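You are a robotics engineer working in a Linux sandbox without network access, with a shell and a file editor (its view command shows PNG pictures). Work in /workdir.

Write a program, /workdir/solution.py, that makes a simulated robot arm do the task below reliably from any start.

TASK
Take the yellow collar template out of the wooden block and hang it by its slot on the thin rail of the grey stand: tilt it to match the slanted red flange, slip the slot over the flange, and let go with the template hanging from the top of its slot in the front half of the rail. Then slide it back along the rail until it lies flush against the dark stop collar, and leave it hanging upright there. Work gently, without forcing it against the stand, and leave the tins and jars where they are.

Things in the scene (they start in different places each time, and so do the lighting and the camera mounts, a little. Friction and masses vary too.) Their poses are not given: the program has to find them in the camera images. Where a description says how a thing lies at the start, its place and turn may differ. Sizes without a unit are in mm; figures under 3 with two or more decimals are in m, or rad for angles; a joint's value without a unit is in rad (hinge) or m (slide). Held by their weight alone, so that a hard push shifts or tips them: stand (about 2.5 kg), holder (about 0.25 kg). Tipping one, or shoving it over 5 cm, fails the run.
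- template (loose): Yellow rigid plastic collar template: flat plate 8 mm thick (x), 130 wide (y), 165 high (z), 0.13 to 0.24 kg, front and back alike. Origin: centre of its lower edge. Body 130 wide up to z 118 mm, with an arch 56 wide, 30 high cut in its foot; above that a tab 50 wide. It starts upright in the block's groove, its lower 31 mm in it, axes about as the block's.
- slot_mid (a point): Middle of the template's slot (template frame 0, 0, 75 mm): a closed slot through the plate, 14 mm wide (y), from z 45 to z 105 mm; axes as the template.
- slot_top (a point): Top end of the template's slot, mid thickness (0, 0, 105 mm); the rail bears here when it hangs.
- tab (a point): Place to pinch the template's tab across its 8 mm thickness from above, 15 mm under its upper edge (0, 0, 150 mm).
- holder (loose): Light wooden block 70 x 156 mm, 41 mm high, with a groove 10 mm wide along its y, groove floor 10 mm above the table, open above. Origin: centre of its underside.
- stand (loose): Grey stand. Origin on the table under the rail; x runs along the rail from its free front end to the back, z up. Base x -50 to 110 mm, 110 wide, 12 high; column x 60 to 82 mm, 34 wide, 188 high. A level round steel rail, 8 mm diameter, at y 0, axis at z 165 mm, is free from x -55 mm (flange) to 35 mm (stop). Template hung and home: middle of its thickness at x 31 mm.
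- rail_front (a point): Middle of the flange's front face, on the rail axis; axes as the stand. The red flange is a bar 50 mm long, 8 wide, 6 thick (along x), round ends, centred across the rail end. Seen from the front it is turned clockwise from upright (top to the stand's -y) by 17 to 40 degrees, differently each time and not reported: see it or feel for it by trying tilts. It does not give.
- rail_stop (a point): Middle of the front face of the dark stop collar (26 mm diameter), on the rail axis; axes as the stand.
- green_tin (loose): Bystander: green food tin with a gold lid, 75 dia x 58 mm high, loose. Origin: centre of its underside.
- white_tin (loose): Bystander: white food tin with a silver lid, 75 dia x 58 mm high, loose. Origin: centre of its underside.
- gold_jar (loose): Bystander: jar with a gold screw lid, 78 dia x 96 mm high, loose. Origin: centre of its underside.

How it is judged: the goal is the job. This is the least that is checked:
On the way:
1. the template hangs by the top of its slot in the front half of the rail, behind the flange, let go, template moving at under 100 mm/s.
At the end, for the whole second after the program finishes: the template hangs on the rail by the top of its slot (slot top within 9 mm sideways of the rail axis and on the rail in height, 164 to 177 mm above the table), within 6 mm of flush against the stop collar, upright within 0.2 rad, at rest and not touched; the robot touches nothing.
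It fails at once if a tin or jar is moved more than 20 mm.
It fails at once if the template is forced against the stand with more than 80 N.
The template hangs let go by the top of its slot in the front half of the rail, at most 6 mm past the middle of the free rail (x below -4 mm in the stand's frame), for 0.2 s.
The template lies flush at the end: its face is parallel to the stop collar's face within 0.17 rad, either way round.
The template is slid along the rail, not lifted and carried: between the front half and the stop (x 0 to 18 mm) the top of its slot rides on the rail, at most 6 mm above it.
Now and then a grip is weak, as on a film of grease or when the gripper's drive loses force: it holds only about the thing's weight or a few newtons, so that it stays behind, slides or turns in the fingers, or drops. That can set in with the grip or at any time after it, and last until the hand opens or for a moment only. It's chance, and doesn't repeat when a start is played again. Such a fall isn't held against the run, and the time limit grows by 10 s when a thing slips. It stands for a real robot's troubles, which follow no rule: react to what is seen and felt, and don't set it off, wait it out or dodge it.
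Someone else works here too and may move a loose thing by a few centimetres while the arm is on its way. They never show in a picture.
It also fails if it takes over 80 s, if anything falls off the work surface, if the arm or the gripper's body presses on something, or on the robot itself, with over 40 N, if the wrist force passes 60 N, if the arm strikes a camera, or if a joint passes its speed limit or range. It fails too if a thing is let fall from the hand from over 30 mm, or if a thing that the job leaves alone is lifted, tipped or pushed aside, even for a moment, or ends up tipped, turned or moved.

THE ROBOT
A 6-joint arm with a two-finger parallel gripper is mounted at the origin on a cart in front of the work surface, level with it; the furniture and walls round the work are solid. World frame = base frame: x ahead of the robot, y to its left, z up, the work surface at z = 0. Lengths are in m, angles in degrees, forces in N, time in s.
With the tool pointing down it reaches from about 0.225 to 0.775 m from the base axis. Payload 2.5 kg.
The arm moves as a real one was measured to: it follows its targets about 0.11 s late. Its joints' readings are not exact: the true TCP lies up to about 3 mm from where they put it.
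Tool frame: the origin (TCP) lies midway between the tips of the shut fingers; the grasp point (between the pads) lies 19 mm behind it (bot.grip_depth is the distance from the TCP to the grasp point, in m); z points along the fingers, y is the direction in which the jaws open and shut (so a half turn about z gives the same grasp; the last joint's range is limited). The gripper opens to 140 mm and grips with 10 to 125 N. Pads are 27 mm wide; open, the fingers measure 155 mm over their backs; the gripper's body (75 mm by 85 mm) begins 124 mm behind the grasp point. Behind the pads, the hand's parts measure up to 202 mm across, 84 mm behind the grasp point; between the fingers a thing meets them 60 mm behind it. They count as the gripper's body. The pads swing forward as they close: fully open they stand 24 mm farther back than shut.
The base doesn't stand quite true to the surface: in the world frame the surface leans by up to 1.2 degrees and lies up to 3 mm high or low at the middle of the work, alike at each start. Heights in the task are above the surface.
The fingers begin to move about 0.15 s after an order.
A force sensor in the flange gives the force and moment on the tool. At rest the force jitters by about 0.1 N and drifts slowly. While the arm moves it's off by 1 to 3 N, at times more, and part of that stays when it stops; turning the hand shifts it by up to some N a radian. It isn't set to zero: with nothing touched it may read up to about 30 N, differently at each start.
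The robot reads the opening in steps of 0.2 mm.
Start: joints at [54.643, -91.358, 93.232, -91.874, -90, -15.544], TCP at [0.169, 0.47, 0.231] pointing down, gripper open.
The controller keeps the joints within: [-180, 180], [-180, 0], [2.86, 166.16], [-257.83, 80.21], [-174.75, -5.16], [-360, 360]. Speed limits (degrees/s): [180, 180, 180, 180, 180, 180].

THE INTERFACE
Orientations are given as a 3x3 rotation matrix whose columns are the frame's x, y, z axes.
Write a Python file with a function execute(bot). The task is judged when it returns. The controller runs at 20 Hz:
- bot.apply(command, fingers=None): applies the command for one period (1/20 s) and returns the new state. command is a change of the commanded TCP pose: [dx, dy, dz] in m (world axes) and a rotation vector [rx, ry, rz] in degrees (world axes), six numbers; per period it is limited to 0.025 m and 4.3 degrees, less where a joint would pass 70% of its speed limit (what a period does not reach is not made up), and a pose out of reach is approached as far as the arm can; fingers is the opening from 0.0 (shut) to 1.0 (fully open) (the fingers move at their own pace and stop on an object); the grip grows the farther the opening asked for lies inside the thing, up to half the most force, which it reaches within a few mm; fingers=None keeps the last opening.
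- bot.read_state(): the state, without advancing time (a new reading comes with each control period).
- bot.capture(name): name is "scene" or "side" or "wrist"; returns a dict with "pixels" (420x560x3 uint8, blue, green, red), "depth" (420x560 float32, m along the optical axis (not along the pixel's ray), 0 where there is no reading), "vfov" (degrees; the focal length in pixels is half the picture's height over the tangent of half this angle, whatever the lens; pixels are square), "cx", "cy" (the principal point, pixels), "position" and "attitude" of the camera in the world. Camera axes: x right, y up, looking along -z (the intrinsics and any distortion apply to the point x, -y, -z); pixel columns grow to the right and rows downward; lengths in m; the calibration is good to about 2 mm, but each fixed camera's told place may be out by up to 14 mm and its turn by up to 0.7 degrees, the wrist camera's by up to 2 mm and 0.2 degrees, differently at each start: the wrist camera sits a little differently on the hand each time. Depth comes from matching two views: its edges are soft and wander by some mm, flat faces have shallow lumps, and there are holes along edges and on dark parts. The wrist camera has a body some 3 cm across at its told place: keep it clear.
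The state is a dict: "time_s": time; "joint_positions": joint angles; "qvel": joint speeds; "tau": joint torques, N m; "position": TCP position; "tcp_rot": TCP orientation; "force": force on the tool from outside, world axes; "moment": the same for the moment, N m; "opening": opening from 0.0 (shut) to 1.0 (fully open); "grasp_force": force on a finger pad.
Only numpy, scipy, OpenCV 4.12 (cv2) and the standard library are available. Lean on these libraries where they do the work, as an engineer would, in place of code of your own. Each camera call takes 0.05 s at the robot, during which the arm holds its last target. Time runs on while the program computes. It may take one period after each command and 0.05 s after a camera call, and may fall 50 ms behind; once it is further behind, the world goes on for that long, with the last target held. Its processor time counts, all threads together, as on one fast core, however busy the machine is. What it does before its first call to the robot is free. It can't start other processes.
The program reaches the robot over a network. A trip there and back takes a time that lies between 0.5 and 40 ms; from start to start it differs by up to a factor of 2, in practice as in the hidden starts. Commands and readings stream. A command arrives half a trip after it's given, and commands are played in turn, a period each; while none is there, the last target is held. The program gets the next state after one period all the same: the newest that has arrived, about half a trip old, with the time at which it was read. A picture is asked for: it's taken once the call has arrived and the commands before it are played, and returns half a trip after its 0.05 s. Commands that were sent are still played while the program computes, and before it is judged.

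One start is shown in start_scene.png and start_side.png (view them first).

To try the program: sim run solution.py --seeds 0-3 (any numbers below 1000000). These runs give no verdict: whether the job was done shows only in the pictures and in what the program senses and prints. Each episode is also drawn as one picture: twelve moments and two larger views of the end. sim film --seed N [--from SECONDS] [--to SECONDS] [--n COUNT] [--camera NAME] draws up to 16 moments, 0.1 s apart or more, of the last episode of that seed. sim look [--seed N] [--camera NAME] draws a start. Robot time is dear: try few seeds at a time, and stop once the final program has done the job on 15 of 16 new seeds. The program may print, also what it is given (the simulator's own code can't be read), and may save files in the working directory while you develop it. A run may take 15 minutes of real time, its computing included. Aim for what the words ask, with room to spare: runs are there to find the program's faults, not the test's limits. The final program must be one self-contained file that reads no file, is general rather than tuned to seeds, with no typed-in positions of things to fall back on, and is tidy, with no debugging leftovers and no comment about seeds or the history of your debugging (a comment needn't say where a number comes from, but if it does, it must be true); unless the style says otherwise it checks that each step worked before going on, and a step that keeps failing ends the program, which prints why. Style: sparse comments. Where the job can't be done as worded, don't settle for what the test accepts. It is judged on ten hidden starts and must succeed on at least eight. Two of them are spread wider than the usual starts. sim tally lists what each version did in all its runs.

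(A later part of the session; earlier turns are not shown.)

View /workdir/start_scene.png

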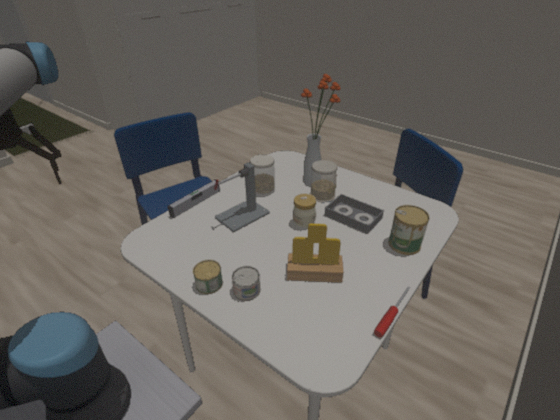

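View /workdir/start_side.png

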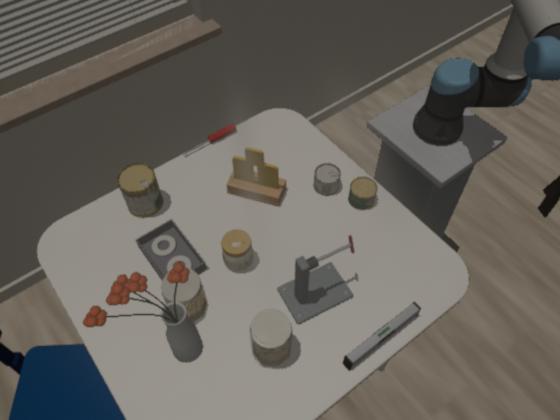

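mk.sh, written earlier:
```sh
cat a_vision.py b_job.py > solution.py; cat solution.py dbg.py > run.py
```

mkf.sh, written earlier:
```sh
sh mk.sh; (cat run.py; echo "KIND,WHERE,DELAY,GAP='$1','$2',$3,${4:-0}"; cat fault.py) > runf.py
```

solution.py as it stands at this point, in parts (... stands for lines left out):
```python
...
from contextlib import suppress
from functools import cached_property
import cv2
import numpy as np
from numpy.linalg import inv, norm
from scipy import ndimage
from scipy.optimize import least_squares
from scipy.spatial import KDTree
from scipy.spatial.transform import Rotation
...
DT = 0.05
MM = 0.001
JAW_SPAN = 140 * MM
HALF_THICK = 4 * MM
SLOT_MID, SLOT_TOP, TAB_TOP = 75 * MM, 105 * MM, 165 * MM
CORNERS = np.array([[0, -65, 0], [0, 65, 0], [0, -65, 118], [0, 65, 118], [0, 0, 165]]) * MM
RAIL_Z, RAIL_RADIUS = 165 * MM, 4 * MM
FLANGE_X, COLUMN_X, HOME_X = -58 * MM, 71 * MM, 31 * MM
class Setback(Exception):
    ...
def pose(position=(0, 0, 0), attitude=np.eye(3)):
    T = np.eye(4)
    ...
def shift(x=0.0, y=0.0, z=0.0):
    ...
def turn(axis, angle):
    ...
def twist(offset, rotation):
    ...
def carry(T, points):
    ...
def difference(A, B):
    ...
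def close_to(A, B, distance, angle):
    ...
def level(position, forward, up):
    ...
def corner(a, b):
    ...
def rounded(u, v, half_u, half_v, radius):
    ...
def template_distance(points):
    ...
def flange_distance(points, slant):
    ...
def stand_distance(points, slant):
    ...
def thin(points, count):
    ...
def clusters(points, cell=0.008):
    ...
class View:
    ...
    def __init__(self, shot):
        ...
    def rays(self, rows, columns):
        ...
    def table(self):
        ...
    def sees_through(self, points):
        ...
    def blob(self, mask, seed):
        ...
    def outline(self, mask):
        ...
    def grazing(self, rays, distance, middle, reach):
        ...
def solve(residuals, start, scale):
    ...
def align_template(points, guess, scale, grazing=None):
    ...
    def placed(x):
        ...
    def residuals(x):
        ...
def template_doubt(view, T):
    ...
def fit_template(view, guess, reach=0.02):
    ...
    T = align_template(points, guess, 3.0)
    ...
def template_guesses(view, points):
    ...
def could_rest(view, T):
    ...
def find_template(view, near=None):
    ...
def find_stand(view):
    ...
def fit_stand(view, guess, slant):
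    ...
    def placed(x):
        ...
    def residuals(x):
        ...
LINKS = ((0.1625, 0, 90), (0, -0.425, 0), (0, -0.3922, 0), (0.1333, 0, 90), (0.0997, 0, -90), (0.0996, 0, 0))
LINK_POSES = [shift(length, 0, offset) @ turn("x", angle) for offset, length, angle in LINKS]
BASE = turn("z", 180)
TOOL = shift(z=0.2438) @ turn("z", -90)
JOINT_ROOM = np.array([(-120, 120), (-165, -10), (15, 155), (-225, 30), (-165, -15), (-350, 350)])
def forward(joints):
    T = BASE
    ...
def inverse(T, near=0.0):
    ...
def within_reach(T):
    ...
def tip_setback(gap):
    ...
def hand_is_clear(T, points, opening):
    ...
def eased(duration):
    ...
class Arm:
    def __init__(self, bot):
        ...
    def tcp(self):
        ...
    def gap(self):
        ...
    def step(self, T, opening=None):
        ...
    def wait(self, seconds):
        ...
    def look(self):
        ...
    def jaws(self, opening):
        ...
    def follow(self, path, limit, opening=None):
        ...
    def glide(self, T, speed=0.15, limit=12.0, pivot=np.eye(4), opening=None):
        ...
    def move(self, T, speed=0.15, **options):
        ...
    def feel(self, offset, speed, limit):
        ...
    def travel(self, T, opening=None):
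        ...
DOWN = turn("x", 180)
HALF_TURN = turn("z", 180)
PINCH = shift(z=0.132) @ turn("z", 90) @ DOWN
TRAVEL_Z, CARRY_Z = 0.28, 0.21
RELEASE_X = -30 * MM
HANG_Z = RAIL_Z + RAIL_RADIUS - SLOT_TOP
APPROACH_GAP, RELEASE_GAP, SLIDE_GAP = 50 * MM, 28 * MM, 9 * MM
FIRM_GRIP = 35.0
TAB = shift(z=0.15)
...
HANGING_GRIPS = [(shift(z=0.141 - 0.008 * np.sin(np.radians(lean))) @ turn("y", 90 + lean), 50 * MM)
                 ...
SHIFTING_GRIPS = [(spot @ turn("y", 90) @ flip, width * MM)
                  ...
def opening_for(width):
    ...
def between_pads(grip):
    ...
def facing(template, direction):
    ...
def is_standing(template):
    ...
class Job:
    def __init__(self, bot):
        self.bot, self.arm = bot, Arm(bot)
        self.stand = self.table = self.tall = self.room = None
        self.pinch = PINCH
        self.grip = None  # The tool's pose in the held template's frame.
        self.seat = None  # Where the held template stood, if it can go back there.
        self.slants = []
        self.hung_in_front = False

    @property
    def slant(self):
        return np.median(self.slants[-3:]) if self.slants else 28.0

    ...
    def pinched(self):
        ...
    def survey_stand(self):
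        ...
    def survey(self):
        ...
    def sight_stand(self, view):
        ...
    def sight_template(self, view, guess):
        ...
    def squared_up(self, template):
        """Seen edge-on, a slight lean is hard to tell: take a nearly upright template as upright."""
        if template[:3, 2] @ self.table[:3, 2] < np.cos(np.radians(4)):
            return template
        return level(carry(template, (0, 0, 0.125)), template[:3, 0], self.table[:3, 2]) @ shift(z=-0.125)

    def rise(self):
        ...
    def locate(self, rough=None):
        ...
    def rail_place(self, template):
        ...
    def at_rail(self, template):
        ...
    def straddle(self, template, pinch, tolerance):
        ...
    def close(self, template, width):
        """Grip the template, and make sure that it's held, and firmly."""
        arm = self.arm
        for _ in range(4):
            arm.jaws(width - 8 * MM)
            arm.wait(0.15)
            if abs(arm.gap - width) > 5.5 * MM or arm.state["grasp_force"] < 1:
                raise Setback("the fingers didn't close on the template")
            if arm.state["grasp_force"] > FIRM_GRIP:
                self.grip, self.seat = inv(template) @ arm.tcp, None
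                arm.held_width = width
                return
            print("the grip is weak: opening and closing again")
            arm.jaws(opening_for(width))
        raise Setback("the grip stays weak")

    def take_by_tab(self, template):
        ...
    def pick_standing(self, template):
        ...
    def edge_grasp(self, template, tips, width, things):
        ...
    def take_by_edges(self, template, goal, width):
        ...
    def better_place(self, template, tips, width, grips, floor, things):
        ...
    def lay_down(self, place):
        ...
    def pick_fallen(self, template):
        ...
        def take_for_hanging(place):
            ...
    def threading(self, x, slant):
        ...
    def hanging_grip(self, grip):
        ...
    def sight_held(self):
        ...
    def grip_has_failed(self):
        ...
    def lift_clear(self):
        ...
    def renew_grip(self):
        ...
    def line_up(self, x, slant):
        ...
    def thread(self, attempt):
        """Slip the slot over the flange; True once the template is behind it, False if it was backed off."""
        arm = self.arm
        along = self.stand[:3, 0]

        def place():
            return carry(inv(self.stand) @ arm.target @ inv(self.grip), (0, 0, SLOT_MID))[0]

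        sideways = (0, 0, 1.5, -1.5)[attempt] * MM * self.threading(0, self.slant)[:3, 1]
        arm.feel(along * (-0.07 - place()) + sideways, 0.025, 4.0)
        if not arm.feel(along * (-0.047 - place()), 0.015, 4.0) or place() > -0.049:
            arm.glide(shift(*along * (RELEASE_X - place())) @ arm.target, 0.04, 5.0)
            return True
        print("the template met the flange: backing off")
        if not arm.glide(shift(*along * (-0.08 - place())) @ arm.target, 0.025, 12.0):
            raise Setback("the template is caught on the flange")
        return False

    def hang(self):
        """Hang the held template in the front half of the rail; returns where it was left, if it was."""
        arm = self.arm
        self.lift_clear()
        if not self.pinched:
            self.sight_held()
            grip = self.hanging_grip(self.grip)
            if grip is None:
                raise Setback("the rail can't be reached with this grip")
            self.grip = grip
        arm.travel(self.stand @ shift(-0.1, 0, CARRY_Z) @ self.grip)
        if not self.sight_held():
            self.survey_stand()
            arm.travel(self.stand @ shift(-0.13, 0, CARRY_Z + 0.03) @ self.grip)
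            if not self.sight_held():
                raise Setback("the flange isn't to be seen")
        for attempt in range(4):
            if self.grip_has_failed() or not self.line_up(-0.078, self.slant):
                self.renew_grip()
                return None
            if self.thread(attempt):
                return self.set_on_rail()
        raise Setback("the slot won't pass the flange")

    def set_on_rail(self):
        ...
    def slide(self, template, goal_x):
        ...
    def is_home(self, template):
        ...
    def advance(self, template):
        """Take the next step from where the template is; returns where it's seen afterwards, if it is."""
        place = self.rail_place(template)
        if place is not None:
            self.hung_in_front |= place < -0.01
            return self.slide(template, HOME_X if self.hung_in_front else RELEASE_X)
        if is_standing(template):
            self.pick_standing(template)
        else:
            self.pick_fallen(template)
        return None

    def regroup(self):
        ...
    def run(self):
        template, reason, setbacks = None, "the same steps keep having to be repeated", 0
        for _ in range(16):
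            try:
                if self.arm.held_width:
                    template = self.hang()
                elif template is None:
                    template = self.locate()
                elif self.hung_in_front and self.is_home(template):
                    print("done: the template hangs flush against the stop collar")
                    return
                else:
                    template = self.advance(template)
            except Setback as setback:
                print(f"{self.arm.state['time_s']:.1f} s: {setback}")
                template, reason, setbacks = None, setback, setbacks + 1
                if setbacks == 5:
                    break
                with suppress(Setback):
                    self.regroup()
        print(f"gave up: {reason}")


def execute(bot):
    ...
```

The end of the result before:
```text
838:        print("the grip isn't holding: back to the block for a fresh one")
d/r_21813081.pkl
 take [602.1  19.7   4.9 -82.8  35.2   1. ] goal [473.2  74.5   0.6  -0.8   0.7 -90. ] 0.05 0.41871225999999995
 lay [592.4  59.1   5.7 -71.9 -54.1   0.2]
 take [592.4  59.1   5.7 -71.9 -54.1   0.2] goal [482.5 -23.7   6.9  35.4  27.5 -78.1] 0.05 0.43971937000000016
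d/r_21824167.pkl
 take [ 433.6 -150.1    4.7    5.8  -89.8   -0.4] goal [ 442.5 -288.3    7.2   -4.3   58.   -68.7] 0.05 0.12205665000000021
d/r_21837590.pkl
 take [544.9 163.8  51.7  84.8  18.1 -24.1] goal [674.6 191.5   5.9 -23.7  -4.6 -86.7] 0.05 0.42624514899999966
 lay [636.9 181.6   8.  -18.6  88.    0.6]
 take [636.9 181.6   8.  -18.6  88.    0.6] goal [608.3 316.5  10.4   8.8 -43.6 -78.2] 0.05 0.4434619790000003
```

```bash
cd /workdir; sed -i 's/arm.jaws(width - 8 \* MM)/arm.jaws(max(width - 0.02, 0))/' b_job.py; sh mkf.sh drop hang 2.0; sim run runf.py --seeds 3-4;  sh mkf.sh weak line_up 0.2 7.9; sim run runf.py --seeds 6
```

```text
seed 3: ran (57.95 s, 0.71 s of it while the program computed)
  peaks (forces smoothed over 0.04 s; joint_speed as a share of its limit): {'wrist_N': 11.09, 'joint_speed': 0.36}; upsets: ['stand was moved 25 mm at 2.8 s']
  printed:
      1.0   survey T [ 461.8 -138.4    3.7   18.3    0.1   -0.8] S [449.6 254.9   0.  -12.    0.    0. ]
      5.3   sight_template #2 [ 461.5 -144.7   12.7   18.8    0.4    0.3]
      5.3 pick_standing
      6.7   sight_template #3 [ 462.7 -144.6   12.8   18.8   -0.1    0.5]
      8.3   sight_template #4 [ 462.7 -144.4   12.7   18.8    0.3    0.5]
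    the grip is weak: opening and closing again
    FAULT at 13.475
     11.5 hang
    14.1 s: the template slipped out of the fingers
     15.2   survey T [ 643.3 -133.3    2.6  -84.4  -89.   156.9] S [449.6 254.9   0.  -12.    0.    0. ]
     17.7   sight_template #8 [ 642.  -137.1    5.2  -23.5  -89.2   95.5]
     17.7 pick_fallen
     17.9 take_by_edges
     23.4    follow False limit 4.0 peak [-3.9 -4.1  9.2] 13/17
     24.6 hang
     26.7   sight_held #11 grip [ -4.7   0.2 139.8  90.1  -0.  -47.1] 62N S None 0.0
     30.5   sight_held #12 grip [  4.   -0.5 139.8 -89.9   0.3 -49.6] 62N S [434.5 274.8   6.5 -12.6] 30.1
     32.4   sight_held #13 grip [  3.8  -0.5 139.8 -89.9   0.3 -49.7] 62N S [432.8 274.1   6.5 -12.9] 30.3
     33.3   sight_held #14 grip [  3.8  -0.4 139.7 -90.    0.3 -49.8] 62N S [432.8 274.3   5.8 -12.8] 27.8
     33.3 thread
     36.6 set_on_rail
     36.7   sight_held #15 grip [  3.8  -0.3 139.8 -89.9   0.2 -49.7] 62N S [431.3 274.3   5.6 -13.2] 30.0
     38.5   sight_held #16 grip [  3.9  -0.4 139.8 -89.9   0.2 -49.7] 62N S [431.2 274.    5.3 -12.9] 32.7
     40.5    follow False limit 2.0 peak [ 0.9 -0.3  5. ] 7/12
     45.9   sight_template #17 [400.8 278.4  70.4 -12.7   0.5  -0.1] top-in-stand [-29.5   0.4 169.    0.7  -0.   -0.4]
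     45.9 slide
     47.1   sight_template #18 [400.8 278.1  70.3 -12.5   0.6  -0.2] top-in-stand [-29.1   0.3 169.    0.9   0.1  -0.4]
     48.7   sight_template #19 [400.4 278.6  70.3 -11.9   0.4  -0. ] top-in-stand [-29.9   0.6 169.    1.5  -0.   -0.3]
     54.2    follow False limit 3.0 peak [-3.8 -0.4  3.2] 31/44
     56.3   sight_template #20 [458.9 263.5  69.8 -13.1   0.8  -0.6] top-in-stand [ 30.7   1.1 168.9   0.2   0.3  -0.9]
    done: the template hangs flush against the stop collar
    grip events [(9.12, 61, 5.8), (9.38, 11, 7.6), (10.18, 41, 6.5), (13.68, 0, 9.8), (24.23, 62, 45.5), (40.67, 6, 49.5)]
     56.5 d/r_21888345.pkl
seed 4: ran (54.24 s, 0.67 s of it while the program computed)
  peaks (forces smoothed over 0.04 s; joint_speed as a share of its limit): {'wrist_N': 5.98, 'joint_speed': 0.38}
  printed:
      0.9   survey T [652.4 189.8  -0.6 149.9   1.3   0.7] S [ 613.5 -144.6    0.    -4.     0.     0. ]
      4.3   sight_template #2 [646.9 192.2  12.1 -33.2   0.6  -0.2]
      4.3 pick_standing
      5.7   sight_template #3 [649.2 191.6  11.8 -33.   -0.3   0.2]
      7.4   sight_template #4 [643.8 195.4  12.  -33.1   3.1   0.3]
    FAULT at 11.4083
      9.4 hang
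    12.0 s: the template slipped out of the fingers
     13.2   survey T [630.3  98.5   3.9 -30.3  53.    0.5] S [ 613.5 -144.6    0.    -4.     0.     0. ]
     14.5   sight_template #8 [633.1  97.4   4.9 -30.   52.9   0.3]
     14.5 pick_fallen
     14.7 take_by_edges
     20.4    follow False limit 4.0 peak [ 0.7 -0.7  3.9] 17/17
     21.6 hang
     23.6   sight_held #11 grip [ 11.8   0.2 130.9  90.9   0.7 -50.9] 62N S [ 615.1 -142.9   -0.3  -12.8] 35.2
     26.1   sight_held #12 grip [ 11.9   0.3 131.   90.8   0.8 -51.1] 62N S [ 614.1 -144.8    0.2  -12.8] 35.0
     28.1   sight_held #13 grip [ 11.9   0.5 131.   90.8   0.8 -51.2] 62N S None 0.0
     28.9   sight_held #14 grip [ 12.    0.4 130.9  90.9   0.7 -51.1] 62N S None 0.0
     28.9 thread
     32.2 set_on_rail
     32.3   sight_held #15 grip [ 11.8   0.4 131.   90.8   0.8 -51.2] 62N S [ 615.2 -142.9   -1.2  -12.3] 35.0
     34.3    follow True limit 6.0 peak [2.3 1.7 3.7] 35/34
     34.5   sight_held #16 grip [ 11.9   0.3 130.9  90.9   0.7 -51.2] 62N S [ 614.8 -144.7   -0.3  -13.3] 35.0
     36.5    follow False limit 2.0 peak [-0.6  0.3  2.9] 9/12
     42.0   sight_template #17 [ 583.8 -132.8   63.6  -13.     0.5    1.4] top-in-stand [-30.6  -0.7 169.   -0.3  -0.    1.2]
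     42.0 slide
     43.1   sight_template #18 [ 583.6 -133.1   63.6  -12.3    0.4    1.3] top-in-stand [-30.7  -0.8 169.    0.4  -0.1   1.1]
     44.8   sight_template #19 [ 583.7 -133.1   63.6  -12.4    0.5    1.5] top-in-stand [-30.5  -1.2 169.1   0.3   0.    1.3]
     50.4    follow False limit 3.0 peak [-4.9  1.2  2. ] 32/45
     52.5   sight_template #20 [ 643.8 -147.4   63.2  -12.7    0.6    1. ] top-in-stand [ 30.5  -0.2 169.   -0.    0.1   0.8]
    done: the template hangs flush against the stop collar
    grip events [(8.16, 61, 6.0), (11.61, 0, 10.0), (21.15, 38, 48.5), (36.66, 0, 51.5)]
     52.8 d/r_21887048.pkl
seed 3 drawn, picture: /workdir/pics/film_21_3.png
seed 4 drawn, picture: /workdir/pics/film_21_4.png
2 run
seed 6: ran (53.78 s, 0.62 s of it while the program computed)
  peaks (forces smoothed over 0.04 s; joint_speed as a share of its limit): {'wrist_N': 7.12, 'joint_speed': 0.29}
  printed:
      1.0   survey T [524.4 174.5   8.   11.9   0.1   2.1] S [ 596.5 -161.7    0.   -12.     0.     0. ]
      4.1   sight_template #2 [516.1 158.6  15.   12.    0.6   0.3]
      4.1 pick_standing
      5.5   sight_template #3 [518.2 158.8  15.1  13.2  -0.5   0.4]
      7.2   sight_template #4 [514.1 158.3  15.2  11.7   2.2   0.3]
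      7.8   sight_template #5 [517.6 159.3  15.   12.1   0.3   0.5]
    the grip is weak: opening and closing again
     10.9 hang
     14.4   sight_held #6 grip [  0.    0.1 132.3   0.    0.   -0. ] 61N S [ 598.  -174.2    1.7   -6.2] 38.3
    FAULT at 14.5833
     16.7   sight_held #7 grip [  0.   12.  137.5   0.    0.   26.3] 2N S [ 598.4 -174.1    1.2   -6.1] 39.3
     16.7 renew_grip
    the grip isn't holding: back to the block for a fresh one
     20.6   sight_held #8 grip [  0.   12.  137.4   0.    0.   26.2] 2N S None 0.0
     22.4   sight_held #9 grip [  0.   11.9 137.4   0.    0.   26.2] 2N S None 0.0
     25.8    follow False limit 4.0 peak [-0.3 -1.6  8.1] 10/12
     29.3 hang
     32.9   sight_held #10 grip [  0.   -0.3 131.5   0.    0.   -0. ] 61N S [ 597.6 -174.2    1.4   -6.7] 40.5
     35.2   sight_held #11 grip [  0.   -0.3 131.5   0.    0.    0.1] 61N S [ 598.6 -174.1    1.2   -6.1] 39.2
     36.1   sight_held #12 grip [  0.   -0.1 131.6   0.    0.   -0. ] 61N S [ 598.5 -174.3    1.1   -6.1] 39.4
     36.1 thread
     39.4 set_on_rail
     39.5   sight_held #13 grip [  0.   -0.1 131.5   0.    0.   -0. ] 61N S [ 598.6 -174.5    0.9   -6.2] 39.0
     41.6    follow True limit 6.0 peak [ 0.3 -0.2 -5.1] 38/37
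     41.7   sight_held #14 grip [  0.   -0.6 131.5   0.    0.    0.1] 61N S [ 598.4 -174.3    1.7   -6.5] 39.1
     43.8    follow False limit 2.0 peak [-0.8  0.7  5.8] 9/13
     44.9   sight_template #15 [ 569.  -171.2   66.    -6.4    0.5    0.3] top-in-stand [-30.   -0.  169.1   0.1   0.    0.1]
     44.9 slide
     50.0    follow False limit 3.0 peak [-4.5  0.4  1.9] 28/45
     52.1   sight_template #16 [ 628.4 -178.8   65.5   -6.2    0.8    0. ] top-in-stand [ 30.5   0.6 168.9   0.4   0.3  -0.2]
    done: the template hangs flush against the stop collar
    grip events [(8.58, 61, 5.8), (8.83, 24, 7.1), (9.68, 61, 5.8), (14.82, 21, 7.3), (28.07, 62, 5.8), (43.98, 3, 8.1)]
     52.3 d/r_21910807.pkl
seed 6 drawn, picture: /workdir/pics/film_22_6.png
1 run
```

```bash
cd /workdir; python3 - <<'E'
s=open('b_job.py').read()
def rep(a,b):
    global s
    assert s.count(a)==1,a
    s=s.replace(a,b)
rep("np.cos(np.radians(4))","np.cos(np.radians(7))")
rep("np.median(self.slants[-3:])","np.median(self.slants)")
rep("(0, 0, 1.5, -1.5)[attempt]","(0, 1.5, -1.5, 0)[attempt]")
rep('''        for attempt in range(4):
            if self.grip_has''','''        tilted = self.threading(-0.1, self.slant) @ shift(z=0.12) @ self.grip
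        if not self.pinched and inverse(tilted) is not None:
            # With this grip the template hides the flange from closer in.
            arm.move(tilted)
            self.sight_held()
        for attempt in range(4):
            if self.grip_has''')
rep('''        self.hung_in_front = False
''','''        self.hung_in_front = False
        self.slides = 0
''')
rep('''            self.hung_in_front |= place < -0.01
''','''            self.hung_in_front |= place < -0.01
            self.slides += 1
''')
rep('''        template, reason, setbacks = None, "the same steps keep having to be repeated", 0
        for _ in range(16):
''','''        template, reason, setbacks = None, "the grip keeps failing", 0
        for _ in range(16):
''')
rep('''                    return
                else:
''','''                    return
                elif self.slides == 3:
                    reason = "the template won't hang flush at the stop"
                    break
                else:
''')
open('b_job.py','w').write(s)
E
sh mk.sh; sim run run.py --seeds 7-14 > o.txt; grep -vE "sight_held|pick_st|set_on|thread$|slide$|hang$|drawn|survey" o.txt
```

```text
seed 7: ran (35.43 s, 0.64 s of it while the program computed)
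  peaks (forces smoothed over 0.04 s; joint_speed as a share of its limit): {'wrist_N': 5.78, 'joint_speed': 0.2}
  printed:
      5.6   sight_template #2 [ 531.5 -223.    11.4  -40.3    0.4   -0.1]
      7.1   sight_template #3 [ 531.6 -223.5   11.3  -40.3    0.5   -0.2]
      8.7   sight_template #4 [ 532.1 -223.5   11.3  -40.1    0.4   -0.2]
     25.2    follow False limit 2.0 peak [-0.7  0.   6. ] 8/12
     26.3   sight_template #10 [465.6 269.1  69.3  13.7   0.3   0.4] top-in-stand [-30.8   0.1 168.9   0.3   0.1   0. ]
     31.6    follow False limit 3.0 peak [-4.4 -1.5  3.2] 31/45
     33.8   sight_template #11 [525.1 281.8  69.1  13.7   0.5  -0.3] top-in-stand [ 30.3   1.2 168.9   0.8   0.4  -0.7]
    done: the template hangs flush against the stop collar
    grip events [(9.47, 61, 5.8), (25.43, 0, 10.0)]
     34.0 d/r_21930370.pkl
seed 8: ran (32.7 s, 0.64 s of it while the program computed)
  peaks (forces smoothed over 0.04 s; joint_speed as a share of its limit): {'wrist_N': 4.33, 'joint_speed': 0.25}
  printed:
      3.8   sight_template #2 [448.1 196.2  15.3  -5.1   0.3   0.4]
      5.3   sight_template #3 [448.  196.4  15.1  -3.3  -0.1   0.4]
      6.9   sight_template #4 [448.3 196.1  15.   -5.1   0.4   0.2]
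     22.6    follow False limit 2.0 peak [-1.3  1.2  5.6] 9/12
     23.7   sight_template #10 [ 532.6 -214.8   65.1   -3.7    0.6   -0.7] top-in-stand [-31.    0.1 169.    1.1   0.3  -1. ]
     28.9    follow False limit 3.0 peak [-4.   0.4  1.8] 30/44
     31.0   sight_template #11 [ 593.2 -218.8   64.7   -4.4    0.9    0. ] top-in-stand [ 30.2   0.2 169.    0.4   0.6  -0.3]
    done: the template hangs flush against the stop collar
    grip events [(7.67, 61, 5.8), (22.76, 0, 10.0)]
     31.3 d/r_21930245.pkl
seed 9: ran (34.25 s, 0.54 s of it while the program computed)
  peaks (forces smoothed over 0.04 s; joint_speed as a share of its limit): {'wrist_N': 5.02, 'joint_speed': 0.26}
  printed:
      5.4   sight_template #2 [ 548.7 -132.3   11.5   13.7    0.3    0.3]
      6.8   sight_template #3 [ 548.7 -132.7   11.5   16.1    0.7    0.5]
      8.5   sight_template #4 [ 547.9 -132.6   11.6   14.3    0.8    0.5]
     24.3    follow False limit 2.0 peak [-1.4 -0.1  5.8] 9/13
     25.4   sight_template #10 [638.4  93.9  66.5  19.5   0.5   0.5] top-in-stand [-30.1   0.1 169.    2.4   0.3  -0.1]
     30.4    follow False limit 3.0 peak [-4.  -0.6  2.4] 25/45
     32.5   sight_template #11 [696.  111.1  66.2  18.2   0.2   0.2] top-in-stand [ 29.8   0.5 169.1   0.9   0.   -0.4]
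    done: the template hangs flush against the stop collar
    grip events [(9.25, 59, 6.0), (24.56, 0, 17.8)]
     32.8 d/r_21929628.pkl
seed 10: ran (34.39 s, 0.55 s of it while the program computed)
  peaks (forces smoothed over 0.04 s; joint_speed as a share of its limit): {'wrist_N': 5.52, 'joint_speed': 0.24}
  printed:
      4.2   sight_template #2 [520.6 108.9  12.1  -2.4   0.6   0.2]
      5.7   sight_template #3 [518.4 108.8  12.1  -2.4   2.1   0.4]
      7.3   sight_template #4 [522.  108.9  12.2  -2.5   0.3   0.4]
     24.0    follow False limit 2.0 peak [-0.7  1.3  5.9] 9/12
     25.1   sight_template #10 [ 437.5 -298.4   63.5   13.8    0.4    0.5] top-in-stand [-32.2   0.1 169.   -0.1  -0.1   0. ]
     30.6    follow False limit 3.0 peak [-3.8 -0.6  2.1] 34/44
     32.7   sight_template #11 [ 497.9 -283.8   63.1   13.9    0.7    0.2] top-in-stand [ 30.5   0.4 168.9  -0.3   0.3  -0.2]
    done: the template hangs flush against the stop collar
    grip events [(8.06, 61, 6.0), (24.16, 0, 10.0)]
     33.0 d/r_21929954.pkl
seed 11: ran (32.52 s, 0.76 s of it while the program computed)
  peaks (forces smoothed over 0.04 s; joint_speed as a share of its limit): {'wrist_N': 3.93, 'joint_speed': 0.32}
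  printed:
      4.1   sight_template #2 [506.6 139.1  13.3 -45.6   0.3  -0. ]
      5.6   sight_template #3 [501.9 143.3  13.1 -45.2   3.4  -0.1]
      7.4   sight_template #4 [506.5 138.9  12.9 -45.4   0.3  -0.1]
     22.7    follow False limit 2.0 peak [-0.8  0.7  5.7] 9/13
     23.8   sight_template #10 [ 584.6 -169.2   63.9  -14.5    0.3   -0.4] top-in-stand [-29.5   0.1 169.    0.1   0.   -0.6]
     28.7    follow False limit 3.0 peak [-4.3  1.2  1.8] 23/45
     30.8   sight_template #11 [ 642.9 -184.6   63.3  -14.5    0.2   -0.3] top-in-stand [ 30.6   0.6 168.9   0.2  -0.1  -0.5]
    done: the template hangs flush against the stop collar
    grip events [(8.18, 60, 6.0), (22.97, 0, 17.9)]
     31.1 d/r_21943801.pkl
seed 12: ran (35.18 s, 0.45 s of it while the program computed)
  peaks (forces smoothed over 0.04 s; joint_speed as a share of its limit): {'wrist_N': 5.9, 'joint_speed': 0.24}
  printed:
      5.5   sight_template #2 [ 575.6 -153.2   11.9  -20.5    1.     0.2]
      6.9   sight_template #3 [ 576.7 -153.9   12.1  -20.6    0.7    0.2]
      8.5   sight_template #4 [ 576.8 -154.    12.1  -20.6    0.7    0.1]
     24.9    follow False limit 2.0 peak [-0.7 -0.5  6.2] 9/13
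     26.1   sight_template #10 [410.5 307.9  70.8 -14.7   0.3   0.7] top-in-stand [-31.7   0.1 169.    0.5  -0.2   0.4]
     31.4    follow False limit 3.0 peak [-4.   0.6  2.9] 31/44
     33.5   sight_template #11 [469.6 291.   70.2 -15.3   0.8   0.4] top-in-stand [ 30.5   0.2 169.   -0.2   0.2   0.1]
    done: the template hangs flush against the stop collar
    grip events [(9.32, 61, 5.8), (25.15, 4, 8.1)]
     33.8 d/r_21944245.pkl
seed 13: ran (33.38 s, 0.51 s of it while the program computed)
  peaks (forces smoothed over 0.04 s; joint_speed as a share of its limit): {'wrist_N': 5.55, 'joint_speed': 0.24}; upsets: ['stand was moved 32 mm at 14.8 s']
  printed:
      5.2   sight_template #2 [ 522.2 -101.8   13.    -2.2    0.4    0.6]
      6.6   sight_template #3 [ 522.5 -102.7   12.7   -2.2    0.3    0.4]
      8.2   sight_template #4 [ 523.6 -102.9   12.6   -2.    -0.1    0.3]
     23.5    follow False limit 2.0 peak [-1.5 -0.2  5.3] 8/12
     24.6   sight_template #10 [563.8 101.7  67.9 -19.4   0.1   0. ] top-in-stand [-30.1   0.  169.1   0.3  -0.2  -0.3]
     29.6    follow False limit 3.0 peak [-4.3  1.1  1.2] 25/45
     31.7   sight_template #11 [620.4  81.1  67.3 -19.8   0.3  -0.2] top-in-stand [ 30.4   0.8 169.   -0.1  -0.   -0.5]
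    done: the template hangs flush against the stop collar
    grip events [(9.03, 61, 5.8), (23.72, 0, 9.8)]
     32.0 d/r_21944446.pkl
seed 14: ran (34.47 s, 0.55 s of it while the program computed)
  peaks (forces smoothed over 0.04 s; joint_speed as a share of its limit): {'wrist_N': 5.81, 'joint_speed': 0.31}
  printed:
      5.8   sight_template #2 [ 672.7 -131.    10.2   46.5    0.4    0.5]
      7.2   sight_template #3 [ 672.6 -131.6   10.4   46.5    0.8    0.5]
      8.8   sight_template #4 [ 673.2 -131.1   10.4   46.6    0.5    0.5]
     24.5    follow False limit 2.0 peak [-0.8  0.1  4. ] 8/12
     25.6   sight_template #10 [623.6  95.7  66.4   9.6   0.2   0.3] top-in-stand [-30.9  -0.2 169.1   0.5  -0.2  -0.1]
     30.7    follow False limit 3.0 peak [-4.8  0.2  2.3] 27/44
     32.8   sight_template #11 [683.7 104.7  66.1   9.1   0.5   0.1] top-in-stand [ 30.8   0.4 169.2   0.1   0.1  -0.4]
    done: the template hangs flush against the stop collar
    grip events [(9.62, 61, 5.8), (24.72, 0, 10.0)]
     33.0 d/r_21944709.pkl
8 run
```

```bash
cd /workdir; sed -n '/^seed 13: ran/,/^seed 14/p' o.txt; grep -E "sight_held" o.txt | awk '{print}' | grep -c None; sim film --seed 13 --from 13 --to 26 --n 12 --camera side
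```

```text
seed 13: ran (33.38 s, 0.51 s of it while the program computed)
  peaks (forces smoothed over 0.04 s; joint_speed as a share of its limit): {'wrist_N': 5.55, 'joint_speed': 0.24}; upsets: ['stand was moved 32 mm at 14.8 s']
  printed:
      0.9   survey T [ 517.2 -105.3   15.   176.4   -0.6    2.1] S [599.4 123.7   0.  -16.    0.    0. ]
      5.2   sight_template #2 [ 522.2 -101.8   13.    -2.2    0.4    0.6]
      5.2 pick_standing
      6.6   sight_template #3 [ 522.5 -102.7   12.7   -2.2    0.3    0.4]
      8.2   sight_template #4 [ 523.6 -102.9   12.6   -2.    -0.1    0.3]
     10.3 hang
     13.5   sight_held #5 grip [  0.   -0.3 132.2   0.    0.    0.1] 61N S [609.3 120.5   4.1 -19.4] 28.0
     15.4   sight_held #6 grip [  0.  -0. 132.   0.   0.   0.] 61N S [591.8  92.6   3.8 -19.2] 27.5
     16.3   sight_held #7 grip [  0.   -0.  132.2   0.    0.    0.1] 61N S [591.7  92.5   3.7 -19.4] 27.0
     16.3 thread
     19.5 set_on_rail
     19.7   sight_held #8 grip [  0.   -0.1 132.2   0.    0.    0.1] 61N S [591.6  92.2   3.4 -19.4] 26.9
     21.5   sight_held #9 grip [  0.   -0.  132.3   0.    0.    0. ] 61N S [591.7  92.7   3.6 -19.7] 27.1
     23.5    follow False limit 2.0 peak [-1.5 -0.2  5.3] 8/12
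     24.6   sight_template #10 [563.8 101.7  67.9 -19.4   0.1   0. ] top-in-stand [-30.1   0.  169.1   0.3  -0.2  -0.3]
     24.6 slide
     29.6    follow False limit 3.0 peak [-4.3  1.1  1.2] 25/45
     31.7   sight_template #11 [620.4  81.1  67.3 -19.8   0.3  -0.2] top-in-stand [ 30.4   0.8 169.   -0.1  -0.   -0.5]
    done: the template hangs flush against the stop collar
    grip events [(9.03, 61, 5.8), (23.72, 0, 9.8)]
     32.0 d/r_21944446.pkl
seed 14: ran (34.47 s, 0.55 s of it while the program computed)
1
picture: /workdir/pics/part_0_13.png
```

View /workdir/pics/part_0_13.png

```bash
cd /workdir; cat b_job.py | sed -n '150,620p'
```

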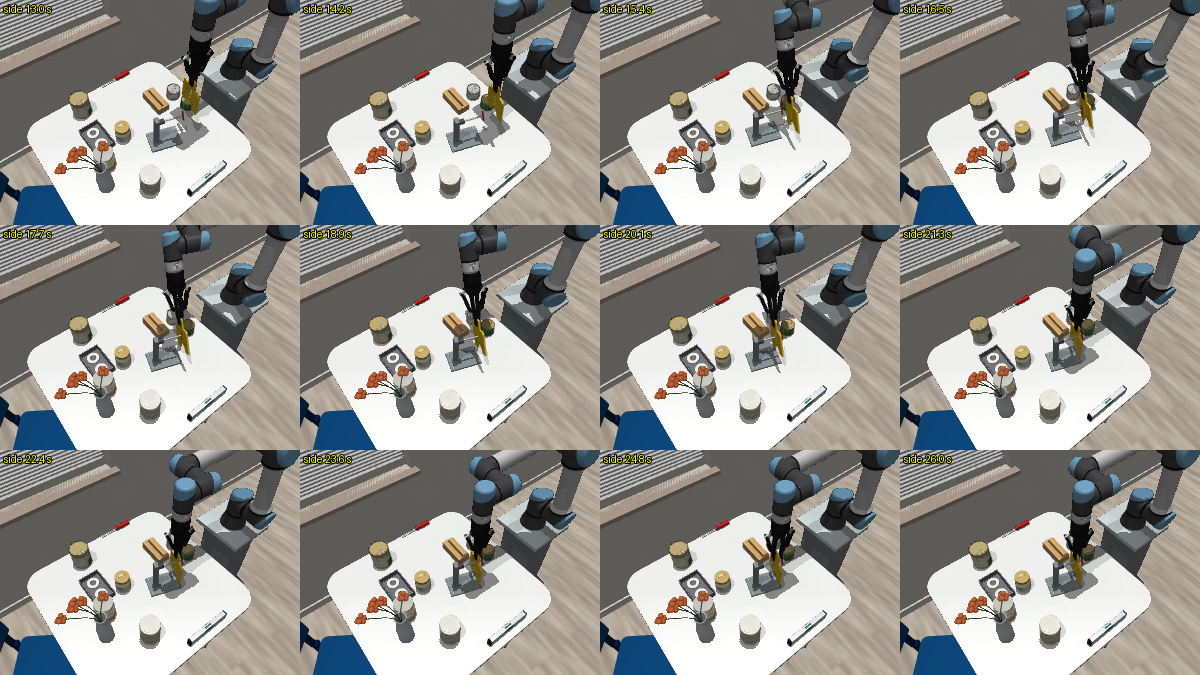

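```text
        offset, rotation = difference(self.target, T)
        path = []
        for s in eased(max(np.abs(end - start).max() / 75, norm(offset) / 0.3, norm(rotation) / 54)):
            P = shift(*first + s * (last - first)) @ forward(start + s * (end - start))
            P[2, 3] = max(P[2, 3], T[2, 3] - (1 - s) * offset[2])
            path.append(P)
        if not self.follow(path + [T], 20.0, opening):
            raise Setback("the hand or the template met something on its way")


DOWN = turn("x", 180)
HALF_TURN = turn("z", 180)
PINCH = shift(z=0.132) @ turn("z", 90) @ DOWN
TRAVEL_Z, CARRY_Z = 0.28, 0.21
RELEASE_X = -30 * MM
HANG_Z = RAIL_Z + RAIL_RADIUS - SLOT_TOP
APPROACH_GAP, RELEASE_GAP, SLIDE_GAP = 50 * MM, 28 * MM, 9 * MM
FIRM_GRIP = 35.0
TAB = shift(z=0.15)

# Grips across the edges of a lying template, whose x axis points down: (fingertips' pose, width).
# A hand that leans over the tab can hang the template; a square one can only move it.
HANGING_GRIPS = [(shift(z=0.141 - 0.008 * np.sin(np.radians(lean))) @ turn("y", 90 + lean), 50 * MM)
                 for lean in (40, 30, 50, 20, 10, 0)]
SHIFTING_GRIPS = [(spot @ turn("y", 90) @ flip, width * MM)
                  for spot, width in [(shift(z=0.14), 50), (shift(z=0.07), 130), (shift(z=0.095), 130),
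                                      (shift(0, 0.043, 0.059) @ turn("x", 90), 118),
                                      (shift(0, -0.043, 0.059) @ turn("x", 90), 118), (shift(z=0.03), 130)]
                  for flip in (np.eye(4), HALF_TURN)]


def opening_for(width):
    return min(width + 0.016, JAW_SPAN)


def between_pads(grip):
    """A measured pinch, corrected so that the template lies in the plane between the pads."""
    held = inv(grip) @ shift(z=SLOT_MID)
    up = held[:3, 2] * (1, 0, 1)
    return inv(level(held[:3, 3] * (1, 0, 1), (0, np.sign(held[1, 0]), 0), up / norm(up)) @ shift(z=-SLOT_MID))


def facing(template, direction):
    """The same template pose, with its x axis on the side of direction."""
    return template if template[:3, 0] @ direction > 0 else template @ HALF_TURN


def is_standing(template):
    return template[2, 2] > 0.7 and abs(template[2, 0]) < 0.5


class Job:
    def __init__(self, bot):
        self.bot, self.arm = bot, Arm(bot)
        self.stand = self.table = self.tall = self.room = None
        self.pinch = PINCH
        self.grip = None  # The tool's pose in the held template's frame.
        self.seat = None  # Where the held template stood, if it can go back there.
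        self.slants = []
        self.hung_in_front = False
        self.slides = 0

    @property
    def slant(self):
        return np.median(self.slants) if self.slants else 28.0

    @property
    def pinched(self):
        return self.arm.gap < 0.02

    def survey_stand(self):
        views = [View(self.bot.capture(name)) for name in ("side", "scene")]
        stand = max(map(find_stand, views), key=lambda found: found[1])[0]
        if stand is None:
            raise Setback("the stand isn't to be seen")
        self.stand, self.slants = stand, []
        return views

    def survey(self):
        """Find the template roughly, and note what else stands about."""
        if self.stand is None:
            views = self.survey_stand()
        else:
            views = [View(self.bot.capture(name)) for name in ("side", "scene")] + [self.arm.look()]
        points = np.concatenate([view.points[view.smooth & ~view.yellow][::2] for view in views[:2]])
        if self.tall is None:
            self.tall = points[(points[:, 2] > 0.2) & (points[:, 0] > 0.35)]
        self.room = np.r_[self.tall, points[(points[:, 2] > 0.035) & (points[:, 2] < 0.2)]]
        return max(map(find_template, views), key=lambda found: found[1])[0]

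    def sight_stand(self, view):
        found = fit_stand(view, self.stand, self.slant)
        if found:
            self.stand = found[0]
            self.slants.append(found[1])
        return bool(found)

    def sight_template(self, view, guess):
        template = fit_template(view, guess)
        if template is None or not close_to(template, guess, 0.006, 4):
            found = find_template(view, guess)[0]
            better = None if found is None else fit_template(view, found)
            template = template if better is None else better
        self.table = view.table
        return None if template is None else facing(template, guess[:3, 0])

    def squared_up(self, template):
        """Seen edge-on, a slight lean is hard to tell: take a nearly upright template as upright."""
        if template[:3, 2] @ self.table[:3, 2] < np.cos(np.radians(7)):
            return template
        return level(carry(template, (0, 0, 0.125)), template[:3, 0], self.table[:3, 2]) @ shift(z=-0.125)

    def rise(self):
        arm = self.arm
        if arm.target[2, 3] < TRAVEL_Z - 0.01:
            arm.move(arm.target @ shift(z=-0.04), 0.2, limit=20.0)
            arm.move(within_reach(shift(z=max(0, TRAVEL_Z - arm.target[2, 3])) @ arm.target), 0.3, limit=20.0)

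    def locate(self, rough=None):
        """Find the template and take a close look at it from above."""
        arm = self.arm
        self.rise()
        if rough is None:
            rough = self.survey()
        for bearing in (25, -25):
            if rough is None:
                arm.travel(turn("z", bearing) @ shift(0.55, 0, 0.22) @ PINCH, JAW_SPAN)
                rough = self.survey()
        if rough is None:
            raise Setback("the template isn't to be seen")
        middle = carry(rough, (0, 0, 0.09))
        upright = abs(rough[2, 0]) < 0.5
        rough = facing(rough, middle * (1, 1, 0))
        above = level(middle, rough[:3, 0] if upright else middle, (0, 0, 1)) @ shift(-0.04, -0.03) @ PINCH
        above[2, 3] = max(TRAVEL_Z, middle[2] + 0.15)
        arm.travel(above, JAW_SPAN)
        view = arm.look()
        if norm(middle[:2] - self.stand[:2, 3]) < 0.15:
            self.sight_stand(view)
        template = self.sight_template(view, rough)
        if template is None:
            raise Setback("the template isn't where it was thought to be")
        return template

    def rail_place(self, template):
        """How far along the rail the template hangs by the top of its slot; None if it doesn't."""
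        x, y, z = carry(inv(self.stand) @ template, (0, 0, SLOT_TOP))
        on_rail = -0.054 < x < 0.036 and abs(y) < 0.008 and abs(z - RAIL_Z - RAIL_RADIUS) < 0.005
        return x if on_rail and self.slants else None

    def at_rail(self, template):
        """Whether the template's slot is round the rail or the flange."""
        x, y, z = carry(inv(self.stand) @ template, (0, 0, SLOT_MID))
        return -0.066 < x < 0.04 and np.hypot(y, z - RAIL_Z) < 0.035

    def straddle(self, template, pinch, tolerance):
        """Bring the open fingers round the tab, looking again on arrival."""
        arm = self.arm
        template = facing(template, arm.target[:3, 1])
        for _ in range(5):
            template = self.squared_up(template)
            goal = template @ pinch
            x, y, z = (inv(goal) @ arm.tcp)[:3, 3]
            if close_to(arm.tcp, goal, tolerance, 2.5):
                return template
            if z > -0.04 and max(abs(x), abs(y) + 0.007) > arm.gap / 2:
                arm.move(arm.target @ shift(z=-0.06))
            elif z <= -0.04 and not close_to(arm.tcp, goal @ shift(z=-0.05), 0.005, 4):
                arm.move(goal @ shift(z=-0.05), 0.2, opening=APPROACH_GAP)
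            else:
                arm.move(goal, 0.07, limit=7.0)
            template = self.sight_template(arm.look(), template)
            if template is None or not is_standing(template):
                raise Setback("the template is no longer where it stood")
        raise Setback("couldn't bring the fingers round the tab")

    def close(self, template, width):
        """Grip the template, and make sure that it's held, and firmly."""
        arm = self.arm
        for _ in range(4):
            arm.jaws(max(width - 0.02, 0))
            arm.wait(0.15)
            if abs(arm.gap - width) > 5.5 * MM or arm.state["grasp_force"] < 1:
                raise Setback("the fingers didn't close on the template")
            if arm.state["grasp_force"] > FIRM_GRIP:
                self.grip, self.seat = inv(template) @ arm.tcp, None
                arm.held_width = width
                return
            print("the grip is weak: opening and closing again")
            arm.jaws(opening_for(width))
        raise Setback("the grip stays weak")

    def take_by_tab(self, template):
        arm = self.arm
        self.close(template, 2 * HALF_THICK)
        self.grip = between_pads(self.grip)
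        if self.at_rail(template):
            arm.move(shift(*-0.03 * self.stand[:3, 0]) @ arm.target, 0.02, limit=6.0)
        else:
            self.seat = arm.target @ inv(self.grip)
        arm.move(arm.target @ inv(self.grip) @ shift(z=0.045) @ self.grip, 0.1, limit=10.0)

    def pick_standing(self, template):
        """Pinch the tab; askew, if a square grip would put the tilted hand out of reach."""
        options = (TAB @ turn("x", -angle) @ inv(TAB) @ PINCH for angle in (0, 10, 20))
        self.pinch = next((G for G in options if inverse(self.threading(RELEASE_X, 40) @ G) is not None), PINCH)
        self.take_by_tab(self.straddle(template, self.pinch, 1.5 * MM))

    def edge_grasp(self, template, tips, width, things):
        """The TCP pose for a grip across the edges, as deep as the table allows; None if it can't be taken."""
        opening = opening_for(width)
        goal = template @ tips
        if goal[2, 2] > -0.55:
            return None
        corners = [(x, y, 0) for x in (-0.0135, 0.0135) for y in (-opening / 2, opening / 2)]
        to_table = carry(inv(self.table) @ goal, corners)[:, 2].min() / -goal[2, 2]
        goal = goal @ shift(z=min(to_table, 0.012) + tip_setback(width))
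        route = [goal @ shift(z=-back) for back in (0, 0.04, 0.08)]
        route.append(shift(z=0.1) @ route[-1])
        return goal if all(inverse(T) is not None and hand_is_clear(T, things, opening) for T in route) else None

    def take_by_edges(self, template, goal, width):
        """Come in along the fingers, feel for the table and grip just above it."""
        arm = self.arm
        opening = opening_for(width)
        above = goal @ shift(z=-0.08)
        arm.travel(shift(z=TRAVEL_Z - above[2, 3]) @ above, opening)
        arm.move(goal @ shift(z=-0.04), 0.25)
        seen = fit_template(arm.look(), template)
        if seen is None:
            raise Setback("lost sight of the template")
        goal = seen @ inv(template) @ goal
        arm.move(goal @ shift(z=-0.002), 0.07, limit=7.0)
        swing = tip_setback(opening) - tip_setback(width)
        if arm.feel(goal[:3, 2] * (swing + 0.006), 0.01, 4.0):
            arm.move(arm.target @ shift(z=-swing - MM), limit=40.0)
        self.close(seen, width)

    def better_place(self, template, tips, width, grips, floor, things):
        """The nearest free place on the table where the template could be laid and then gripped for hanging."""
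        middle = carry(template, (0, 0, 0.08))
        flat = level(carry(self.table, (*middle[:2], HALF_THICK)), template[:3, 2], self.table[:3, 2]) @ turn("y", 90)
        offsets = np.mgrid[-0.24:0.25:0.04, -0.24:0.25:0.04, -180:180:30].reshape(3, -1).T
        footprint = np.mgrid[0:1, -72:73:18, -8:176:20].reshape(3, -1).T * MM
        footprint = footprint[template_distance(footprint) < 0.012]
        free, taken = KDTree(floor[:, :2]), KDTree(things[:, :2])
        for x, y, angle in sorted(offsets, key=lambda o: norm(o[:2]) + abs(o[2]) * 0.001):
            place = shift(x, y) @ flat @ turn("x", angle) @ shift(z=-0.08)
            spots = carry(place, footprint)[:, :2]
            if taken.query(spots)[0].min() < 0.012 or free.query(spots)[0].max() > 0.015:
                continue
            if (self.edge_grasp(place, tips, width, things) is not None
                    and any(self.edge_grasp(place, *grip, things) is not None for grip in grips)):
                return place
        return None

    def lay_down(self, place):
        arm = self.arm
        width = arm.held_width
        arm.move(shift(z=0.13) @ arm.target, 0.15, limit=15.0)
        arm.travel(shift(z=0.13) @ place @ self.grip)
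        if arm.glide(shift(z=0.004) @ place @ self.grip, 0.15, 8.0):
            arm.feel(np.array([0, 0, -0.01]), 0.01, 4.0)
        arm.jaws(opening_for(width))
        arm.move(arm.target @ shift(z=-0.2), 0.3, limit=20.0)

    def pick_fallen(self, template):
        """Take a lying or leaning template by the edges of its tab, after moving it if it lies awkwardly."""
        view = self.arm.look()
        template = facing(template, (0, 0, -1))
        points = view.points[view.smooth][::3]
        heights = carry(inv(view.table), points)[:, 2]
        own = template_distance(carry(inv(template), points)) < 0.007
        things = np.r_[points[(heights > 0.006) & (heights < 0.2) & ~own],
                       self.room[template_distance(carry(inv(template), self.room)) > 0.04]]
        grips = [grip for grip in HANGING_GRIPS if self.hanging_grip(grip[0]) is not None]

        def take_for_hanging(place):
            for tips, width in grips:
                goal = self.edge_grasp(place, tips, width, things)
                if goal is not None:
                    self.take_by_edges(place, goal, width)
                    return True
            return False

        if take_for_hanging(template):
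            return
        for tips, width in SHIFTING_GRIPS:
            goal = self.edge_grasp(template, tips, width, things)
            if goal is None or goal[:3, 0] @ self.arm.target[:3, 0] < -0.3:
                continue
            place = self.better_place(template, tips, width, grips, points[(heights < 0.006) | own], things)
            if place is not None:
                self.take_by_edges(template, goal, width)
                self.lay_down(place)
                if take_for_hanging(place):
                    return
        raise Setback("the template lies where the hand can't take it")

    def threading(self, x, slant):
        """The template's pose with its slot lined up with the flange."""
        return self.stand @ shift(x, 0, RAIL_Z) @ turn("x", slant) @ shift(z=-SLOT_MID)

    def hanging_grip(self, grip):
        """An edge grip, or the same seen from the template's other face, whichever lets the arm hang it."""
        slant = self.slant if self.slants else 36
        poses = [self.threading(-0.1, slant), self.threading(RELEASE_X, slant), self.stand @ shift(RELEASE_X, 0, HANG_Z)]
        room = self.room[norm(self.room[:, :2] - self.stand[:2, 3], axis=1) > 0.13]
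        for option in sorted((grip, HALF_TURN @ grip), key=lambda G: -G[0, 2]):
            if (inverse(within_reach(self.stand @ shift(-0.1, 0, CARRY_Z) @ option)) is not None
                    and all(inverse(T @ option) is not None and hand_is_clear(T @ option, room, 0.05) for T in poses)):
                return option
        return None

    def sight_held(self):
        """Look at the held template and the stand; returns whether the stand was seen."""
        view = self.arm.look()
        held = self.arm.tcp @ inv(self.grip)
        template = fit_template(view, held)
        swings = [turn("x" if self.pinched else "y", angle) for angle in (20, -20, 40, -40, 65, -65, 90, -90)]
        while template is None and swings:
            template = fit_template(view, held @ TAB @ swings.pop(0) @ inv(TAB), 0.03)
        if template is None:
            raise Setback("the template isn't to be seen in the hand")
        self.grip = inv(template) @ self.arm.tcp
        if self.pinched:
            self.grip = between_pads(self.grip)
        return self.sight_stand(view)

    def grip_has_failed(self):
        if self.seat is None:
            return False
        return self.arm.state["grasp_force"] < FIRM_GRIP or not close_to(self.grip, self.pinch, 0.018, 15)

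    def lift_clear(self):
        arm = self.arm
        lowest = carry(arm.target @ inv(self.grip), CORNERS)[:, 2].min()
        if lowest < CARRY_Z - 0.01:
            arm.move(within_reach(shift(z=CARRY_Z - lowest) @ arm.target), 0.2, limit=15.0)

    def renew_grip(self):
        """Stand the template in its block again, or on it, and take a fresh grip without leaving the tab."""
        arm = self.arm
        print("the grip isn't holding: back to the block for a fresh one")
        self.lift_clear()
        arm.travel(self.seat @ shift(z=0.19) @ self.grip)
        for height in (0.06, 0.036):
            self.sight_held()
            arm.move(self.seat @ shift(z=height) @ self.grip)
        up = self.seat[:3, 2]
        if not arm.feel(-0.012 * up, 0.012, 5.0) and arm.glide(shift(*-0.021 * up) @ arm.target, 0.05, 6.0):
            arm.feel(-0.006 * up, 0.01, 4.0)
        template = arm.target @ inv(self.grip)
        arm.jaws(opening_for(2 * HALF_THICK))
        arm.move(template @ self.pinch, 0.05)
        self.take_by_tab(template)

    def line_up(self, x, slant):
        """Look and correct until the slot faces the flange from x; False if the grip won't hold it there."""
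        arm = self.arm
        for stage in (x - 0.025, x, x, x):
            arm.move(self.threading(stage, slant) @ self.grip, pivot=inv(self.grip) @ shift(z=SLOT_MID), limit=8.0)
            self.sight_held()
            if self.grip_has_failed():
                return False
            held = inv(self.threading(x, slant) @ shift(z=SLOT_MID)) @ arm.tcp @ inv(self.grip) @ shift(z=SLOT_MID)
            if abs(held[0, 3]) < 4 * MM and abs(held[1, 3]) < 0.8 * MM and abs(held[2, 3]) < 1.5 * MM \
                    and abs(difference(np.eye(4), held)[1][0]) < 1.5:
                break
        return True

    def thread(self, attempt):
        """Slip the slot over the flange; True once the template is behind it, False if it was backed off."""
        arm = self.arm
        along = self.stand[:3, 0]

        def place():
            return carry(inv(self.stand) @ arm.target @ inv(self.grip), (0, 0, SLOT_MID))[0]

        sideways = (0, 1.5, -1.5, 0)[attempt] * MM * self.threading(0, self.slant)[:3, 1]
        arm.feel(along * (-0.07 - place()) + sideways, 0.025, 4.0)
        if not arm.feel(along * (-0.047 - place()), 0.015, 4.0) or place() > -0.049:
            arm.glide(shift(*along * (RELEASE_X - place())) @ arm.target, 0.04, 5.0)
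            return True
        print("the template met the flange: backing off")
        if not arm.glide(shift(*along * (-0.08 - place())) @ arm.target, 0.025, 12.0):
            raise Setback("the template is caught on the flange")
        return False

    def hang(self):
        """Hang the held template in the front half of the rail; returns where it was left, if it was."""
        arm = self.arm
        self.lift_clear()
        if not self.pinched:
            self.sight_held()
            grip = self.hanging_grip(self.grip)
            if grip is None:
                raise Setback("the rail can't be reached with this grip")
            self.grip = grip
        arm.travel(self.stand @ shift(-0.1, 0, CARRY_Z) @ self.grip)
        if not self.sight_held():
            self.survey_stand()
            arm.travel(self.stand @ shift(-0.13, 0, CARRY_Z + 0.03) @ self.grip)
            if not self.sight_held():
                raise Setback("the flange isn't to be seen")
        tilted = self.threading(-0.1, self.slant) @ shift(z=0.12) @ self.grip
        if not self.pinched and inverse(tilted) is not None:
            # With this grip the template hides the flange from closer in.
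            arm.move(tilted)
            self.sight_held()
        for attempt in range(4):
            if self.grip_has_failed() or not self.line_up(-0.078, self.slant):
                self.renew_grip()
                return None
            if self.thread(attempt):
                return self.set_on_rail()
        raise Setback("the slot won't pass the flange")

    def set_on_rail(self):
        arm = self.arm
        self.seat = None
        self.sight_held()
        rail = carry(self.grip @ inv(arm.tcp) @ self.stand, (RELEASE_X, 0, RAIL_Z))
        height = np.clip(rail[2], SLOT_MID, SLOT_TOP - RAIL_RADIUS - MM)
        arm.glide(self.stand @ shift(RELEASE_X, 0, RAIL_Z - height) @ self.grip, 0.03, 6.0,
                  pivot=inv(self.grip) @ shift(z=height))
        self.sight_held()
        if arm.glide(self.stand @ shift(RELEASE_X, 0, HANG_Z + 1.5 * MM) @ self.grip, 0.04, 5.0):
            arm.wait(0.15)
            arm.feel(-3 * MM * self.stand[:3, 2], 0.005, 2.0)
        pinched, template = self.pinched, arm.tcp @ inv(self.grip)
        arm.jaws(arm.held_width + 0.02)
        arm.wait(0.5)
        return self.sight_template(arm.look(), template) if pinched else self.locate(template)

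    def slide(self, template, goal_x):
        """Push the template along the rail with its tab loose between the pads, so that its weight stays on the rail."""
        arm = self.arm
        template = self.straddle(template, PINCH, 4 * MM)
        along = self.stand[:3, 0]
        x = carry(inv(self.stand) @ template, (0, 0, 0.135))[0]
        side = np.eye(4) if template[:3, 0] @ along > 0 else HALF_TURN
        arm.move(self.stand @ shift(x, 0, HANG_Z) @ side @ PINCH, 0.03)
        arm.jaws(SLIDE_GAP)
        short = 4 * MM if goal_x == HOME_X else 0
        if not arm.glide(shift(*along * (goal_x - short - x)) @ arm.target, 0.04, 6.0):
            print("the template stuck on the rail")
        elif short:
            arm.wait(0.15)
            if arm.feel(along * (short + 7 * MM), 0.005, 3.0):
                arm.move(shift(*-0.5 * MM * along) @ arm.target, limit=20.0)
        arm.jaws(RELEASE_GAP)
        arm.move(arm.target @ shift(z=-0.06), 0.1)
        view = arm.look()
        self.sight_stand(view)
        return self.sight_template(view, self.stand @ shift(goal_x, 0, HANG_Z))

    def is_home(self, template):
        """Whether the template hangs flush and upright, and is still so a moment later."""
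        for _ in range(6):
            template = facing(template, self.stand[:3, 0])
            roll, pitch, yaw = difference(np.eye(4), inv(self.stand) @ template)[1]
            place = self.rail_place(template)
            if place is None or place < HOME_X - 2.5 * MM or np.hypot(pitch, yaw) > 5 or abs(roll) > 7:
                return False
            before, template = template, fit_template(self.arm.look(), template)
            if template is None:
                return False
            if abs(difference(np.eye(4), inv(before) @ template)[1][0]) < 0.6:
                return True
        return False
```

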